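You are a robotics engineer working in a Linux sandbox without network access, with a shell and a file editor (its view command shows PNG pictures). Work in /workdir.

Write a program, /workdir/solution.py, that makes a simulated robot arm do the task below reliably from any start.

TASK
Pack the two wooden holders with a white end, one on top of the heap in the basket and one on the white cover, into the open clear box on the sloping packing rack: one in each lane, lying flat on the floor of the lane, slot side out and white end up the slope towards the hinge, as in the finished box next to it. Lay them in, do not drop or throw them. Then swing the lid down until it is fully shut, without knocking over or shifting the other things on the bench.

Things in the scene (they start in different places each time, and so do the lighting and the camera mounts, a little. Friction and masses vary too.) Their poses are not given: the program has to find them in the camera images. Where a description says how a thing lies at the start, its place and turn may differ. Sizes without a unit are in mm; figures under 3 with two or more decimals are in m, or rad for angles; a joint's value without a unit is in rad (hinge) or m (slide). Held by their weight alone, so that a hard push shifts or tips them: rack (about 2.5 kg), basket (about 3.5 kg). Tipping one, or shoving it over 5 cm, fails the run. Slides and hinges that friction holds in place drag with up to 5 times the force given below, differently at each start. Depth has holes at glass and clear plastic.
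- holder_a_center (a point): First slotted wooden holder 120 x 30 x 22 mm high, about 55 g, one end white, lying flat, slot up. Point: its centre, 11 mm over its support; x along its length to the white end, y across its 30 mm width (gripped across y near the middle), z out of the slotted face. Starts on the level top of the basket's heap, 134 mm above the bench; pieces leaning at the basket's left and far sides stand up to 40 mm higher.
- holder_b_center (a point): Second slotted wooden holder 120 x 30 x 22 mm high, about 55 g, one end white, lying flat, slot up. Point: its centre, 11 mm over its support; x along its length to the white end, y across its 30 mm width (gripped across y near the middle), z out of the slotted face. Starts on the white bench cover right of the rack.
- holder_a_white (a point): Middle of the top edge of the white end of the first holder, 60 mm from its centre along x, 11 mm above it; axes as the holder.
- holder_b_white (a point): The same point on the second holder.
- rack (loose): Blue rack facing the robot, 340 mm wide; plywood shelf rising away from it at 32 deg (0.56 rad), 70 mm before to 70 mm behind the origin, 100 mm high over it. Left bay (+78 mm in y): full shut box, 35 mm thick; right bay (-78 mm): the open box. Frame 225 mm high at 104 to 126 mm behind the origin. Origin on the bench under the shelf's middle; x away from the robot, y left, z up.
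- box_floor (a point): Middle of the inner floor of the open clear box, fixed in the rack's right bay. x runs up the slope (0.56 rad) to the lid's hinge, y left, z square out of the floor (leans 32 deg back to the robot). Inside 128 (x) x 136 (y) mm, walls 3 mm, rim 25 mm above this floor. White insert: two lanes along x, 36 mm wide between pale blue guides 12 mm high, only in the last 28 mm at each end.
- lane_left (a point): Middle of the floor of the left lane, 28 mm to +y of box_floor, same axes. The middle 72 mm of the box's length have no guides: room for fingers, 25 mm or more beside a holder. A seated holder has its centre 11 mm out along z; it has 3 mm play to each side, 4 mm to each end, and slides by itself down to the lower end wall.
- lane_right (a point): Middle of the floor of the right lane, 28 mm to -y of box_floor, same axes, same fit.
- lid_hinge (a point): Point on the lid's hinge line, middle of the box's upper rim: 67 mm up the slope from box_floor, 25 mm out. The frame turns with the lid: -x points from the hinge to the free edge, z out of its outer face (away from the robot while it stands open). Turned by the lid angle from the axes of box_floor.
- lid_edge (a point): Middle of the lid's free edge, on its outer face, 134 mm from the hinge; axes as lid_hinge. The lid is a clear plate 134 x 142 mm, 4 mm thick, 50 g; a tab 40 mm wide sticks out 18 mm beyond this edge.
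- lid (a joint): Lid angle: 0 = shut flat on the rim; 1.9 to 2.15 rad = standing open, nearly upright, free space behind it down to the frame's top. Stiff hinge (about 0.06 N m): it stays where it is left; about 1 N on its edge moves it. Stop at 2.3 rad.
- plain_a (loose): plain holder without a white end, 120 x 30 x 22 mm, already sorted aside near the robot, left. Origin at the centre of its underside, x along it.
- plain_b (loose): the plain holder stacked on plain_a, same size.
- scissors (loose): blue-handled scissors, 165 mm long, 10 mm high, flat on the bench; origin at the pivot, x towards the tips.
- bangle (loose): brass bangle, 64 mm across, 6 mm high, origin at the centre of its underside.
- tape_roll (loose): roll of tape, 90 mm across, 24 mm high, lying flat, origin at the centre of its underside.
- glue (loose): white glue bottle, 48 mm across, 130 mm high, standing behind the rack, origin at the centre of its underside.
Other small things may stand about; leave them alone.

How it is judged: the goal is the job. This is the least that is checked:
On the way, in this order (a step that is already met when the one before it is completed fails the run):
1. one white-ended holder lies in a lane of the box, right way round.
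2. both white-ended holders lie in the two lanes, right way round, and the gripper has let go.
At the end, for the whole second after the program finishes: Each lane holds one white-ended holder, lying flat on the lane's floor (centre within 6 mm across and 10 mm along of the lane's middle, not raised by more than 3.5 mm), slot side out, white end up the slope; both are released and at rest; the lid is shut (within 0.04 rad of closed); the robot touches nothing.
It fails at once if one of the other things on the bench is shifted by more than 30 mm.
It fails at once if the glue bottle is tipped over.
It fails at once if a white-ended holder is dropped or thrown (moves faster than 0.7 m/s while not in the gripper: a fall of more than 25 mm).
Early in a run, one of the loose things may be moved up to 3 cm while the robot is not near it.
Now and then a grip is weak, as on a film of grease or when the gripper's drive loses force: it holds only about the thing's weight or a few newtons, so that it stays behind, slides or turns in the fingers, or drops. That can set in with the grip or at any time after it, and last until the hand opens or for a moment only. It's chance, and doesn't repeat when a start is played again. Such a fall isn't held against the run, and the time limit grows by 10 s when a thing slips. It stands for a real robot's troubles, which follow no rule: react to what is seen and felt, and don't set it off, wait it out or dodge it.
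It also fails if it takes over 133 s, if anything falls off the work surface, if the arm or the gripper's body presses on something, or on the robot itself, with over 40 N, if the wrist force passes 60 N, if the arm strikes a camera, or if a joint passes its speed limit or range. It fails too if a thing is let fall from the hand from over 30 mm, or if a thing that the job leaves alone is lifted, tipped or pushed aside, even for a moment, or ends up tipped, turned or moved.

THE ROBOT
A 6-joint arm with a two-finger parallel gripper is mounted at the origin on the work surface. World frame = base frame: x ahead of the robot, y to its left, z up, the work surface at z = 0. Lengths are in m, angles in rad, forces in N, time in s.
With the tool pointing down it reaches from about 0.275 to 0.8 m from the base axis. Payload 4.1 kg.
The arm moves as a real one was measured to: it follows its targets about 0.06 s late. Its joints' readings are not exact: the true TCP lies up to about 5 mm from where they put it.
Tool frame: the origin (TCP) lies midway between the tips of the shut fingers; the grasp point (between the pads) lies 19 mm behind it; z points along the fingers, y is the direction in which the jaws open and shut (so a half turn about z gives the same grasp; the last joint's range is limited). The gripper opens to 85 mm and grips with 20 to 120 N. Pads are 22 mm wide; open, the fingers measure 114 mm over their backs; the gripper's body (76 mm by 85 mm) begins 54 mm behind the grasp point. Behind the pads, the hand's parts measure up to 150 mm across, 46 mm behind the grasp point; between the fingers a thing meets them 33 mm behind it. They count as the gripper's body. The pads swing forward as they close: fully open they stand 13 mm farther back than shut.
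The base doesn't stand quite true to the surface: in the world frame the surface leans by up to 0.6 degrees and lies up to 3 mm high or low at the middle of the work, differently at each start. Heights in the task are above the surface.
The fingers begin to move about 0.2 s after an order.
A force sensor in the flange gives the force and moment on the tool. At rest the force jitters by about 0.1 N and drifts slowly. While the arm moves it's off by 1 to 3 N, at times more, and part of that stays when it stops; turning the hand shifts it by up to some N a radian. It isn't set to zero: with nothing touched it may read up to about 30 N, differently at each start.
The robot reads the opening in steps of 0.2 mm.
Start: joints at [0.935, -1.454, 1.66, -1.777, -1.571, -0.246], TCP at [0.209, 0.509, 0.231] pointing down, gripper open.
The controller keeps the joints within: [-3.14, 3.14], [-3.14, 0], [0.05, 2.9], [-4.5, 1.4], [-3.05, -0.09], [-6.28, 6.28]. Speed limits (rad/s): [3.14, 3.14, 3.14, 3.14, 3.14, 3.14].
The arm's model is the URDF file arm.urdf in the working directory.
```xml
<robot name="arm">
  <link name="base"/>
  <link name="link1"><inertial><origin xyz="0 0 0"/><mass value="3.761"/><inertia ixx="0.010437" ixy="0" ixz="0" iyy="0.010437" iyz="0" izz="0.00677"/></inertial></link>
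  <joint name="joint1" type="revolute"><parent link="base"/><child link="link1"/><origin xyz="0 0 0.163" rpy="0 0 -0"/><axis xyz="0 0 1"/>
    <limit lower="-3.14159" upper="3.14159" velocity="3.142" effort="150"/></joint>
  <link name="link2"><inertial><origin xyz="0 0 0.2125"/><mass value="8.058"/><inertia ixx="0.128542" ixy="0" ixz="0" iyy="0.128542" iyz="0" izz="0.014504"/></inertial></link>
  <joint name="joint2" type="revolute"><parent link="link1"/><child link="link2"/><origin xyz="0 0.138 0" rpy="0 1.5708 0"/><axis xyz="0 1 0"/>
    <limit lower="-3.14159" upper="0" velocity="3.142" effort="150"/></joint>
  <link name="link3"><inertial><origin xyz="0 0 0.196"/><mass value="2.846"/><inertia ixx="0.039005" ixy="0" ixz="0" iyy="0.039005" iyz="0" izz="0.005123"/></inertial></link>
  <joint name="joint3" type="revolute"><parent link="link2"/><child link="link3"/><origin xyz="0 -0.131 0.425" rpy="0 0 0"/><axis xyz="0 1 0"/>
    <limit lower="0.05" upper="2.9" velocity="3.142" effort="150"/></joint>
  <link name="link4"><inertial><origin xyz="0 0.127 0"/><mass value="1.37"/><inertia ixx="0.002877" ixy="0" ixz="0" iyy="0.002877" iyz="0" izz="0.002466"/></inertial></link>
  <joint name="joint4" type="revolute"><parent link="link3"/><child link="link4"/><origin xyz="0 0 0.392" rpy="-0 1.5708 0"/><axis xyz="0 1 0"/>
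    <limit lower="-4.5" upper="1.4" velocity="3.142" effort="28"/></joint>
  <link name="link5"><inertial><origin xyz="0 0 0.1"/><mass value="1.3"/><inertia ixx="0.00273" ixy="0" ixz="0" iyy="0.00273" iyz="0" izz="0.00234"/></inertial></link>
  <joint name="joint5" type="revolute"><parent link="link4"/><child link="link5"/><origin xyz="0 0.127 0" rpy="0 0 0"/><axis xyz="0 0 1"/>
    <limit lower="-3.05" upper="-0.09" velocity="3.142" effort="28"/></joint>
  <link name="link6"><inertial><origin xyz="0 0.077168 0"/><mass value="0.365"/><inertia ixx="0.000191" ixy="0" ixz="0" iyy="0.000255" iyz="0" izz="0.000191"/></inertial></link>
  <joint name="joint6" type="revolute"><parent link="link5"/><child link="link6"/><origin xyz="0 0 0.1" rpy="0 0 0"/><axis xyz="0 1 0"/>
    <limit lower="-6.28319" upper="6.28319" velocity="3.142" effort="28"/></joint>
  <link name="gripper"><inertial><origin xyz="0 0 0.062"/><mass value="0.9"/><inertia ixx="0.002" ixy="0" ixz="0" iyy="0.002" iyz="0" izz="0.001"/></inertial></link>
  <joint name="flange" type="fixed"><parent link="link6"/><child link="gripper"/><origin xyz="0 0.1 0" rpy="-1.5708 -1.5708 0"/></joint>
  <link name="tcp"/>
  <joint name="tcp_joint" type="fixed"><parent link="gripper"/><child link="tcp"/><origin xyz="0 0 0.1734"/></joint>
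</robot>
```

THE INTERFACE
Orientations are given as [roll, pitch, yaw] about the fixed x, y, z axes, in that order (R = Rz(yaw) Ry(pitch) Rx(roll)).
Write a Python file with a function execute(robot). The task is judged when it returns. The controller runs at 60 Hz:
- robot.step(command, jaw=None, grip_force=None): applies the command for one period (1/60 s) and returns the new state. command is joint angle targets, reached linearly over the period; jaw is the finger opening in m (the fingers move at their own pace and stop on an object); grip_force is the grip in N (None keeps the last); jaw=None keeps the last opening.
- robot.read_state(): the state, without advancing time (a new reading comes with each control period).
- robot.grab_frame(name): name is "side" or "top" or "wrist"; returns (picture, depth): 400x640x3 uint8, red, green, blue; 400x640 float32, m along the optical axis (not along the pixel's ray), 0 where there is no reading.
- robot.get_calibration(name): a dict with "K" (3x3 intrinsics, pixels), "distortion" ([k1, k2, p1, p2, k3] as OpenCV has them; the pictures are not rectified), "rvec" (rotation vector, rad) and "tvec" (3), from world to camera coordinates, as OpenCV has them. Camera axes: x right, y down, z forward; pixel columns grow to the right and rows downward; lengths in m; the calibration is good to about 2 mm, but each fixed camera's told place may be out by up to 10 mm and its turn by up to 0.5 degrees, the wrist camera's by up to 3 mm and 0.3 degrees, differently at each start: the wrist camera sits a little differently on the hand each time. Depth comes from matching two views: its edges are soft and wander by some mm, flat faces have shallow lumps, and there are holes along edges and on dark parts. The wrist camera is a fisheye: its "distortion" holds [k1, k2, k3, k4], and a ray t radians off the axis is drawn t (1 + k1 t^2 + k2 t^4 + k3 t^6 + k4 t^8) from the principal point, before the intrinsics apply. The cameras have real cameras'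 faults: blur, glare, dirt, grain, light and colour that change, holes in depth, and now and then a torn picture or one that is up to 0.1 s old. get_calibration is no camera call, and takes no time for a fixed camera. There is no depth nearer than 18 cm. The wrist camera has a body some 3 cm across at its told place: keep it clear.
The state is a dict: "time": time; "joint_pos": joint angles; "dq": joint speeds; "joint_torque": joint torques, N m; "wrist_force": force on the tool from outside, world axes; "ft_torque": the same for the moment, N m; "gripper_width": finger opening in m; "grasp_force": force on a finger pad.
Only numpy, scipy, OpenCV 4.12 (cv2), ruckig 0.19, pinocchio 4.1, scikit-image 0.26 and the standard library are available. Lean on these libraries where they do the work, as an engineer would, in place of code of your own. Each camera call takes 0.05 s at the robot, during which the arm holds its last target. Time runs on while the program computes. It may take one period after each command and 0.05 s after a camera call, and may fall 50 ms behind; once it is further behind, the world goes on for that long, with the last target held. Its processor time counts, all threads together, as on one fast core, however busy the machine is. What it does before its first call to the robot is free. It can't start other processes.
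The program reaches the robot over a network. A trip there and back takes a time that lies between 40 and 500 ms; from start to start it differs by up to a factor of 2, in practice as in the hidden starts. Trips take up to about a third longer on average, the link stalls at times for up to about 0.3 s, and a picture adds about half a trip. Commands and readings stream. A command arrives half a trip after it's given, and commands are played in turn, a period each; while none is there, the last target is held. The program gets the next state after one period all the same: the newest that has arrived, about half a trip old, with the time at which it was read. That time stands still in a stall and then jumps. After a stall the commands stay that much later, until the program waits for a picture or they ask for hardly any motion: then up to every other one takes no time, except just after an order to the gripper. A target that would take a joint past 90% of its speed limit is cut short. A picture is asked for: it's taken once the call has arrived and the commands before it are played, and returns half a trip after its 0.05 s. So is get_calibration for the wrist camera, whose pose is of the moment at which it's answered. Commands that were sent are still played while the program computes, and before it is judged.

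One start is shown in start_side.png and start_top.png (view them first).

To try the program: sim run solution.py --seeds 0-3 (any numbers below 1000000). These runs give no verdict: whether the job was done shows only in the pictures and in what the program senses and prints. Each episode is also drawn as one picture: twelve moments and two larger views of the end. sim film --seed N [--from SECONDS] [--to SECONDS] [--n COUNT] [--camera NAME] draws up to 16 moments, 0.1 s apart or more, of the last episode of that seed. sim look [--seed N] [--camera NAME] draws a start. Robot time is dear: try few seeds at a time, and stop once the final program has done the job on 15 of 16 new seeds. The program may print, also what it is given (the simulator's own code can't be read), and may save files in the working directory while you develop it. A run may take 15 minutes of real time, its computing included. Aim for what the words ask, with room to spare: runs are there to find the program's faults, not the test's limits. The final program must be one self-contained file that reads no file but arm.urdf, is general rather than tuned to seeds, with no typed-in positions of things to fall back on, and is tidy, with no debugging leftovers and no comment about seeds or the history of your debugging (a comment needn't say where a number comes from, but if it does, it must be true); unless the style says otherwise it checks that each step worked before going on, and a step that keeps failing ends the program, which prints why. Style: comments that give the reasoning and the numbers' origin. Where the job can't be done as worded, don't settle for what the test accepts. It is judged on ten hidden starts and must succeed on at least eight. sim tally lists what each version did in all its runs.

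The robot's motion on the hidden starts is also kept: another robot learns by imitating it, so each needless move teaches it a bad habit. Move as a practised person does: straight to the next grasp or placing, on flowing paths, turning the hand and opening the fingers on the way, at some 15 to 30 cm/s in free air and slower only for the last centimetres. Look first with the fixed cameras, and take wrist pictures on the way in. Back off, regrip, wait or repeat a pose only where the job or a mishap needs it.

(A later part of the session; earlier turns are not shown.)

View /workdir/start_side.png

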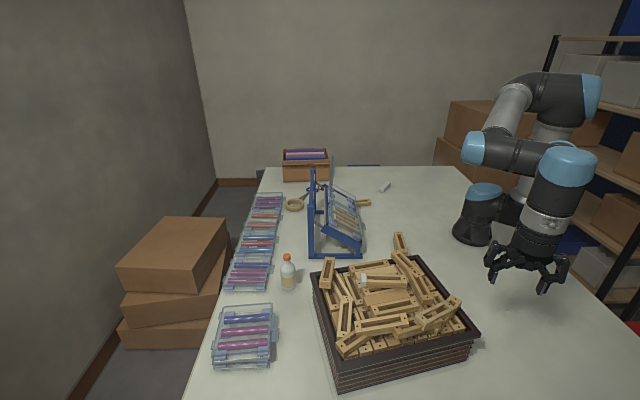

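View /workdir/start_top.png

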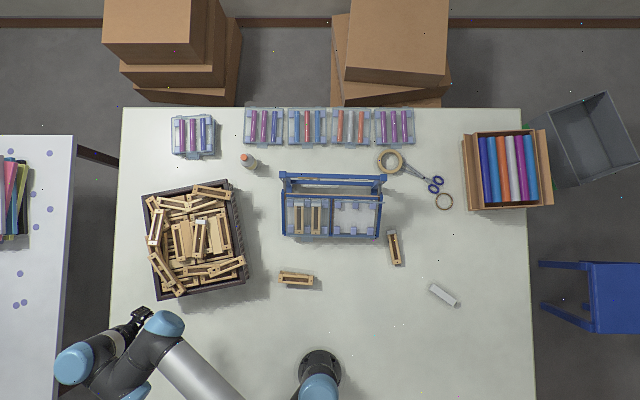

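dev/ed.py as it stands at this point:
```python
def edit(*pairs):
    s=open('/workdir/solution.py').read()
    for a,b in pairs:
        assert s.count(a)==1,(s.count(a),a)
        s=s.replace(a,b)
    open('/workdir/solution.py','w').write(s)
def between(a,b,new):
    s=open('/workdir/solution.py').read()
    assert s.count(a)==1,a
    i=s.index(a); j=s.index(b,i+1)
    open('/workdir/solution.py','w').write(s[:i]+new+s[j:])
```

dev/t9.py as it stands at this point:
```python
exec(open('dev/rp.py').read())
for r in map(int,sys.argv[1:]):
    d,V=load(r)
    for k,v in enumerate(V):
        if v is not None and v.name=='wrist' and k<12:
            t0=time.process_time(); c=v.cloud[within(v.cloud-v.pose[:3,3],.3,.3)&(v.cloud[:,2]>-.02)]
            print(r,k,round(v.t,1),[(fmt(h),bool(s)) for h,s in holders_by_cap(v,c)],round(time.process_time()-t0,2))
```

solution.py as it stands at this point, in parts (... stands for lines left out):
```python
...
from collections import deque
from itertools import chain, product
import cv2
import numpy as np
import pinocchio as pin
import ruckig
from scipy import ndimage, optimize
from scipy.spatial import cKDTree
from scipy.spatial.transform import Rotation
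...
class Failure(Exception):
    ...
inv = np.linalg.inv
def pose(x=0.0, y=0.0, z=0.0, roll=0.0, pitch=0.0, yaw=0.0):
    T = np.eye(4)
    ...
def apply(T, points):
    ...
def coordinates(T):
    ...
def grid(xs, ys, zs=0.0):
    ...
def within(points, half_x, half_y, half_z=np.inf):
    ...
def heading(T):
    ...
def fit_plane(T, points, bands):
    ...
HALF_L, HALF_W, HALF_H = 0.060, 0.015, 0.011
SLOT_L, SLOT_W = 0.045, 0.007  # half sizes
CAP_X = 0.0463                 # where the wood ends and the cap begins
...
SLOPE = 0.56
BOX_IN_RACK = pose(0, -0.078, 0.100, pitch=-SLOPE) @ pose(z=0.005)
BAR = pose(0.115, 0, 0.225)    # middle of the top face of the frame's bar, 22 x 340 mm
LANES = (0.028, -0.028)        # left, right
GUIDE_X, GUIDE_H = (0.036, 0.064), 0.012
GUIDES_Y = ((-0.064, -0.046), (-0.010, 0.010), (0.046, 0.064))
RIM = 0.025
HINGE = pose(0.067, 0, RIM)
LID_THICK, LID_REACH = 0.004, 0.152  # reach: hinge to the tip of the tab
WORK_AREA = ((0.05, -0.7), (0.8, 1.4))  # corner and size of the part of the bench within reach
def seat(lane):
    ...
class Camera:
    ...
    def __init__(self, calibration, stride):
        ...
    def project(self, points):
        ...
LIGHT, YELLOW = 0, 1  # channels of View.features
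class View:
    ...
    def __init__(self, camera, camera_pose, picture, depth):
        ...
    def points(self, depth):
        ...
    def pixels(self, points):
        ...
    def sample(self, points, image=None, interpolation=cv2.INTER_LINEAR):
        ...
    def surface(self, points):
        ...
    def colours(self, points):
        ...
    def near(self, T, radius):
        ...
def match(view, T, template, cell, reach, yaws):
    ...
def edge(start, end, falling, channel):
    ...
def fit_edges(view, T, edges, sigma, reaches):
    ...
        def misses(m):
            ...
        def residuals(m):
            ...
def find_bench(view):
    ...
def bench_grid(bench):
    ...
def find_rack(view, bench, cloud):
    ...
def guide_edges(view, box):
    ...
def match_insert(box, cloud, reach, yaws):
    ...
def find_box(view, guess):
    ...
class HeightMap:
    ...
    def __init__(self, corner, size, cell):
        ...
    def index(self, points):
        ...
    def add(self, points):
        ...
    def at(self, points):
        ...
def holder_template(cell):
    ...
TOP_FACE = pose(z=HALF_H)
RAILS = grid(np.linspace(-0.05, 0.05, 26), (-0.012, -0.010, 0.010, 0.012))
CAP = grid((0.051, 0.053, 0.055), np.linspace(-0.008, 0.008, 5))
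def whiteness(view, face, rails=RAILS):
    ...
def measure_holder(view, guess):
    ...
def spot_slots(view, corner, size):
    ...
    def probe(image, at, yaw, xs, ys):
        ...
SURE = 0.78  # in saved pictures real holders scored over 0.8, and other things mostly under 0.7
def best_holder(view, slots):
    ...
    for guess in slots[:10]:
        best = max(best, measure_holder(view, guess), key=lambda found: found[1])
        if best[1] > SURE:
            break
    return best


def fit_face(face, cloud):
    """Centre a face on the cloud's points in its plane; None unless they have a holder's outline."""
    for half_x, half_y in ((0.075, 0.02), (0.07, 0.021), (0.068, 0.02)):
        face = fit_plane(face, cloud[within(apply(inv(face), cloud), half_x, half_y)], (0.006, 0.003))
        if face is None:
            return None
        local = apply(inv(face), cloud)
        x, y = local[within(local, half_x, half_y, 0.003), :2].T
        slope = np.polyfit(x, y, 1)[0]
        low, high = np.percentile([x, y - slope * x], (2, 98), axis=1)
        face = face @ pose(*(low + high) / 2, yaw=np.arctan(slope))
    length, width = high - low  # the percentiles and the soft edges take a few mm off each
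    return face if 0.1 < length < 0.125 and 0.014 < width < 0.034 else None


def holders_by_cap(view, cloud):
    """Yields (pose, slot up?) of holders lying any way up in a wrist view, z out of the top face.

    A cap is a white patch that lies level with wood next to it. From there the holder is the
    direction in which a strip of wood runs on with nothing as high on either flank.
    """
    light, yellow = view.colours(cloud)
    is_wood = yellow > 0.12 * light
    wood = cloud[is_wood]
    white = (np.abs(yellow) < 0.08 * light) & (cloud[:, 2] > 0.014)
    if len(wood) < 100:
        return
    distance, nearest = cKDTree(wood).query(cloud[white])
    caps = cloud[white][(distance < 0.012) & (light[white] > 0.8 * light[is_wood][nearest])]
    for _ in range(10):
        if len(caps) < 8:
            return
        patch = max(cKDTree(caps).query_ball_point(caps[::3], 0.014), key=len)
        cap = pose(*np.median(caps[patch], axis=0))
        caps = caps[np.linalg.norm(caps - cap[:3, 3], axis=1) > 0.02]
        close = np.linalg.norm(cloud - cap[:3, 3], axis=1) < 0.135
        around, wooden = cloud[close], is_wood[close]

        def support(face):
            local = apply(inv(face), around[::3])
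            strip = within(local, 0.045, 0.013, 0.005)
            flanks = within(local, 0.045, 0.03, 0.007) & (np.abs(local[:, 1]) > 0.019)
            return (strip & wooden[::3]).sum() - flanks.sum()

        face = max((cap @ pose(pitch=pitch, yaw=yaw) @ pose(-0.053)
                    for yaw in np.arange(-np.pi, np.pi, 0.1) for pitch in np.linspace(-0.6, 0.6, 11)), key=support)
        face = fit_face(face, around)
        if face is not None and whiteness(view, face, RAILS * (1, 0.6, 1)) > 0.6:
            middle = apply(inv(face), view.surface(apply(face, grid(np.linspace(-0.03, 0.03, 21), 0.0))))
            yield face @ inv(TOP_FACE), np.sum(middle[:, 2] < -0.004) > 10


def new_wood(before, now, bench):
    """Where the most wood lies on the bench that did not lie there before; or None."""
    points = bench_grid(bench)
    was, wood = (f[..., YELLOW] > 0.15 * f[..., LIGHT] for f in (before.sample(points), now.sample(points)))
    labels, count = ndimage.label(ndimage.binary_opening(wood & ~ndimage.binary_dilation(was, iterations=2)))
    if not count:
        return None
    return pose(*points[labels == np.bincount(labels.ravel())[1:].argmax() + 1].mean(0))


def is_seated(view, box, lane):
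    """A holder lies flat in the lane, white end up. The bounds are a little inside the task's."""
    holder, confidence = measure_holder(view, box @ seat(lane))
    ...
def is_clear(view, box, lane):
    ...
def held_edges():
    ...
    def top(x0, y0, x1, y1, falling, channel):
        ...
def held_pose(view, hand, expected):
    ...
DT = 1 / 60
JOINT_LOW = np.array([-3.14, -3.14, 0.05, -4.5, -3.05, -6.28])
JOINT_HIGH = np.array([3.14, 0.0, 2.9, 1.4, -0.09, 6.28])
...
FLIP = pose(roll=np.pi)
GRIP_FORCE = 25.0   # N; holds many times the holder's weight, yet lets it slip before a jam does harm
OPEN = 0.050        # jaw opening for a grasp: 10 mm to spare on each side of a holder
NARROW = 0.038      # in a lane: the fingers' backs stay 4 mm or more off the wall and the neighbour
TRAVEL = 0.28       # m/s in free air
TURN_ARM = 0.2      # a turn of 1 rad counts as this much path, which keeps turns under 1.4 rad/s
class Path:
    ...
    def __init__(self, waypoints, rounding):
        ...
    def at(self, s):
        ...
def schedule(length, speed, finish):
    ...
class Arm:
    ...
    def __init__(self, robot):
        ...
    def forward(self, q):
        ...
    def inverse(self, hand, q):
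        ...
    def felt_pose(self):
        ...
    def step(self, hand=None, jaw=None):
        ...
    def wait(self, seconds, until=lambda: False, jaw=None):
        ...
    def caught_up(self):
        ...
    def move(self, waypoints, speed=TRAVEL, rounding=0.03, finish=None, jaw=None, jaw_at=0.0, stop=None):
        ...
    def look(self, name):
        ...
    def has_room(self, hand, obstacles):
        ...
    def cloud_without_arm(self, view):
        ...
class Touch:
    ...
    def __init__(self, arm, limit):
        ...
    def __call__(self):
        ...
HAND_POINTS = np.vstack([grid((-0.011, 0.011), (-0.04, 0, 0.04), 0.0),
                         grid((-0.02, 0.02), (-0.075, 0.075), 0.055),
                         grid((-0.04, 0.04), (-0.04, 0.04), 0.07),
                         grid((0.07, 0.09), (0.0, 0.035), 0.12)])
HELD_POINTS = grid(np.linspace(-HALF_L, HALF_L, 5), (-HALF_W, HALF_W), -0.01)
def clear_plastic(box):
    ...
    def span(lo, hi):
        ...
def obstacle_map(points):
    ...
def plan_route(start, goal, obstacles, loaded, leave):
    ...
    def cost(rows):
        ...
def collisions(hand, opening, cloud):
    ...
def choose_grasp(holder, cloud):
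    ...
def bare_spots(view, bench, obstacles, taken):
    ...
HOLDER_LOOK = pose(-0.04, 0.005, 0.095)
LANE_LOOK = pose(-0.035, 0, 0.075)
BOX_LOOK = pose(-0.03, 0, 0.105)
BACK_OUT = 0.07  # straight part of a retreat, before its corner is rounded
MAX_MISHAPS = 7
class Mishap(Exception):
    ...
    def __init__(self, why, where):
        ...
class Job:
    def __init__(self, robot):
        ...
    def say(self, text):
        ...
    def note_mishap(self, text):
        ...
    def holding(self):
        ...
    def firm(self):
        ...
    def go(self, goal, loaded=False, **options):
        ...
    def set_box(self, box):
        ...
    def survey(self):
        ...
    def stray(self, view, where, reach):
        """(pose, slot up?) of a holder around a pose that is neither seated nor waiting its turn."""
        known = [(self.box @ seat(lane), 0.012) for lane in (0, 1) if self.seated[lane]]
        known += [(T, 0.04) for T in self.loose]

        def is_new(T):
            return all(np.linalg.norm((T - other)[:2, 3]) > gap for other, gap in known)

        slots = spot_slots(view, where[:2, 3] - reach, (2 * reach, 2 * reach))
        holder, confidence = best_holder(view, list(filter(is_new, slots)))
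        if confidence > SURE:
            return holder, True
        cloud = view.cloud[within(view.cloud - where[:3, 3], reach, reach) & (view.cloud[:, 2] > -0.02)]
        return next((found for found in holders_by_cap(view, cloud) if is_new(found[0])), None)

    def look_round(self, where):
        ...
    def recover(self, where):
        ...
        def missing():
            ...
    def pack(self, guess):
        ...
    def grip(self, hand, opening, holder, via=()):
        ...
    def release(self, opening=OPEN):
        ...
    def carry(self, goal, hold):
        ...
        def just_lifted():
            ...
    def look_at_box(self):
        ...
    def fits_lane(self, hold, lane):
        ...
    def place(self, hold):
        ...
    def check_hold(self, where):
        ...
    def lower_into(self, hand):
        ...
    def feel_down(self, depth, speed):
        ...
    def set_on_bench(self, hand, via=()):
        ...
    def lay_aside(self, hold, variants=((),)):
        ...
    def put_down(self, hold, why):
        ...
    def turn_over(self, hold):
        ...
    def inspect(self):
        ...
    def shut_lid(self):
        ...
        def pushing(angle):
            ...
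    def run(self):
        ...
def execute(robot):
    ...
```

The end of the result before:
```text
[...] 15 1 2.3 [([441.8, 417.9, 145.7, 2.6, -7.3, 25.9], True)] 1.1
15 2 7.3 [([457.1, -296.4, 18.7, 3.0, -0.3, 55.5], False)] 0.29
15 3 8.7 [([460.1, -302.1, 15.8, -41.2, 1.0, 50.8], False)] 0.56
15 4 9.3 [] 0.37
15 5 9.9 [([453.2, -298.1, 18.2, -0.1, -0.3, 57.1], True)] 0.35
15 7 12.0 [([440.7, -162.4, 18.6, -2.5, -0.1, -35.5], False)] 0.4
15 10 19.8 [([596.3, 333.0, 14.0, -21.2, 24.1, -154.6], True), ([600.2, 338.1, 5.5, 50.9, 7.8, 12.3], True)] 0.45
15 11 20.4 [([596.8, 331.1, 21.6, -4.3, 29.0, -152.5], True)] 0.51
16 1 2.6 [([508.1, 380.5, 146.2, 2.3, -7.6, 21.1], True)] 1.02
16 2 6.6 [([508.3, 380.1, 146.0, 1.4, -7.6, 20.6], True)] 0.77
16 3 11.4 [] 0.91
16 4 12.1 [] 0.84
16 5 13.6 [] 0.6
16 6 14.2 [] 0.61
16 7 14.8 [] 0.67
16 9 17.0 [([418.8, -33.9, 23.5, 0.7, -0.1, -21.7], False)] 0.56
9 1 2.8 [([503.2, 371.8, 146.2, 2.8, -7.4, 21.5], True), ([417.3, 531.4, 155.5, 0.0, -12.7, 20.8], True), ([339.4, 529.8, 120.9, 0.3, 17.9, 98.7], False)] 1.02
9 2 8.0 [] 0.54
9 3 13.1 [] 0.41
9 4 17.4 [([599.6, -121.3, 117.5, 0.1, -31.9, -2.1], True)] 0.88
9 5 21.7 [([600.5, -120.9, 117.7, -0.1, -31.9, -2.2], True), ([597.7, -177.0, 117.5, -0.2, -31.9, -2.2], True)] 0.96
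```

```bash
cd /workdir; python3 - <<'E'
import sys; sys.path.insert(0,'dev')
from ed import *
between('def fit_face','def new_wood','''def fit_face(face, cloud):
    """Centre a face on the cloud's points in its plane; None unless they have a holder's outline."""
    for half_x, half_y in ((0.075, 0.02), (0.07, 0.021), (0.068, 0.02)):
        face = fit_plane(face, cloud[within(apply(inv(face), cloud), half_x, half_y)], (0.004, 0.002))
        if face is None:
            return None
        local = apply(inv(face), cloud)
        x, y = local[within(local, half_x, half_y, 0.0025), :2].T
        slope = np.polyfit(x, y, 1)[0]
        low, high = np.percentile([x, y - slope * x], (1, 99), axis=1)
        face = face @ pose(*(low + high) / 2, yaw=np.arctan(slope))
    length, width = high - low  # without the soft edges, both come out a few mm short
    return face if 0.1 < length < 0.125 and 0.012 < width < 0.034 else None


def holders_by_cap(view, where, reach):
    """Yields (pose, slot up?) of holders lying any way up in a wrist view, z out of the top face.

    A cap is a white patch that lies level with wood next to it. From there the holder is the
    direction in which a strip of wood runs on with nothing as high on either flank.
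    """
    steps = cv2.morphologyEx(cv2.medianBlur(view.depth, 3), cv2.MORPH_GRADIENT, np.ones((3, 3)))
    cloud = view.points(np.where(steps < 0.005, view.depth, 0))  # without the smeared edges
    cloud = cloud[within(cloud - where[:3, 3], reach, reach) & (cloud[:, 2] > 0.008)]  # above the bench
    light, yellow = view.colours(cloud)
    wood, white = yellow > 0.12 * light, np.abs(yellow) < 0.08 * light
    if wood.sum() < 100:
        return
    distance, nearest = cKDTree(cloud[wood]).query(cloud[white])
    caps = cloud[white][(distance < 0.012) & (light[white] > 0.8 * light[wood][nearest])]
    for _ in range(6):
        if len(caps) < 10:
            return
        patch = caps[max(cKDTree(caps).query_ball_point(caps[::3], 0.014), key=len)]
        cap = pose(*np.median(patch[patch[:, 2] >= np.median(patch[:, 2])], axis=0))
        caps = caps[np.linalg.norm(caps - cap[:3, 3], axis=1) > 0.025]
        close = np.flatnonzero(np.linalg.norm(cloud - cap[:3, 3], axis=1) < 0.135)
        some = close[::len(close) // 1500 + 1]
        points, wooden = cloud[some], wood[some]

        def support(face):
            x, y, z = np.abs(apply(inv(face), points)).T
            strip, flanks = (y < 0.014) & (z < 0.004) & wooden, (y > 0.02) & (y < 0.03) & (z < 0.007)
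            return (strip & (x < 0.05)).sum() - (flanks & (x < 0.05)).sum()

        face = max((cap @ pose(pitch=pitch, yaw=yaw) @ pose(-0.053)
                    for yaw in np.arange(-np.pi, np.pi, 0.1) for pitch in np.linspace(-0.64, 0.64, 17)), key=support)
        face = fit_face(face, cloud[close])
        if face is None:
            continue
        along = np.linspace(-0.035, 0.035, 15)
        ends, middle = (apply(inv(face), view.surface(apply(face, p)))[:, 2]
                        for p in (np.vstack([CAP, -CAP]) * (1, 0.7, 1), grid(along, 0.0)))
        slot_up, closed = np.mean(middle < -0.004) > 0.7, np.mean(np.abs(middle) < 0.003) > 0.7
        rails = RAILS if slot_up else grid(along, 0.0)
        if (slot_up or closed) and np.mean(np.abs(ends) < 0.003) > 0.75 and whiteness(view, face, rails) > 0.6:
            yield face @ inv(TOP_FACE), slot_up


''')
edit(('''        cloud = view.cloud[within(view.cloud - where[:3, 3], reach, reach) & (view.cloud[:, 2] > -0.02)]
''',''),("holders_by_cap(view, cloud) if","holders_by_cap(view, where, reach) if"))
E
sed -i 's/holders_by_cap(v,c)/holders_by_cap(v,v.pose,.3)/' dev/t9.py; python3 dev/t9.py 12 13 14 15 16 9
```

```text
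12 1 3.1 [([523.8, 367.8, 146.6, 0.3, -0.9, -24.4], True)] 0.61
12 2 8.1 [] 0.28
12 4 10.6 [([407.9, 37.9, 20.3, -0.2, -0.8, -34.4], False)] 0.27
12 7 18.9 [] 0.31
12 8 19.7 [] 0.3
12 9 20.5 [] 0.3
12 11 24.1 [] 0.28
13 1 2.7 [([512.6, 377.4, 147.7, 0.6, -0.8, 2.0], True)] 0.6
13 2 7.5 [] 0.3
13 3 13.0 [([414.1, -401.8, 16.5, -0.0, -0.5, 2.3], True)] 0.22
13 4 17.6 [([624.9, -12.3, 117.7, -0.2, -32.7, -5.3], True)] 0.3
13 5 20.4 [([625.0, -12.3, 117.6, -0.7, -32.8, -5.1], True)] 0.31
13 6 21.0 [([625.0, -12.0, 117.7, -0.4, -32.8, -5.3], True)] 0.32
13 7 21.7 [([625.0, -12.0, 117.6, -0.3, -32.8, -5.1], True)] 0.29
13 9 24.6 [([450.0, -105.8, 14.6, -0.5, -1.2, -29.5], False)] 0.04
14 1 3.3 [([542.7, 385.5, 149.9, 1.3, -0.3, -5.5], True)] 0.41
14 2 8.5 [([524.6, -320.6, 10.2, -0.4, -0.4, 16.4], True)] 0.17
14 4 12.2 [([476.8, 150.6, 13.2, 1.0, -0.1, -27.8], True)] 0.26
14 5 17.3 [([523.1, -321.0, 9.9, -0.7, -0.6, 18.1], True)] 0.13
14 6 22.3 [([524.0, -321.8, 10.2, 0.3, -0.1, 19.1], True)] 0.05
14 7 26.9 [([535.6, -108.2, 112.6, 1.1, -32.1, 3.2], True)] 0.06
14 8 31.1 [([539.9, -163.8, 112.0, 0.6, -32.2, 3.9], True), ([536.0, -107.7, 112.7, 1.2, -32.3, 3.1], True)] 0.15
15 1 2.3 [([435.1, 414.1, 150.5, 0.1, -0.1, 25.5], True)] 0.59
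15 2 7.3 [] 0.17
15 3 8.7 [] 0.24
15 4 9.3 [] 0.23
15 5 9.9 [] 0.19
15 7 12.0 [([441.1, -161.2, 18.8, -2.7, -0.1, -35.4], False)] 0.27
15 10 19.8 [] 0.21
15 11 20.4 [] 0.13
16 1 2.6 [([500.1, 378.1, 151.2, 0.4, -0.4, 19.5], True)] 0.5
16 2 6.6 [([500.0, 377.3, 151.2, 0.4, -0.3, 19.5], True)] 0.27
16 3 11.4 [] 0.31
16 4 12.1 [] 0.3
16 5 13.6 [] 0.16
16 6 14.2 [] 0.13
16 7 14.8 [] 0.13
16 9 17.0 [([418.7, -33.6, 23.8, -1.1, -0.1, -22.0], False)] 0.27
9 1 2.8 [([505.7, 373.0, 152.7, 0.5, -0.1, 21.8], True), ([417.7, 530.9, 156.2, 0.6, -12.5, 20.9], True)] 0.43
9 2 8.0 [] 0.29
9 3 13.1 [([371.0, -285.3, 17.6, 0.3, 0.4, 28.0], True)] 0.08
9 4 17.4 [([599.3, -121.4, 117.6, -0.1, -31.9, -1.8], True)] 0.19
9 5 21.7 [([600.0, -121.3, 117.7, 0.1, -32.0, -2.4], True), ([597.4, -176.9, 117.6, -0.0, -31.9, -2.5], True)] 0.31
```

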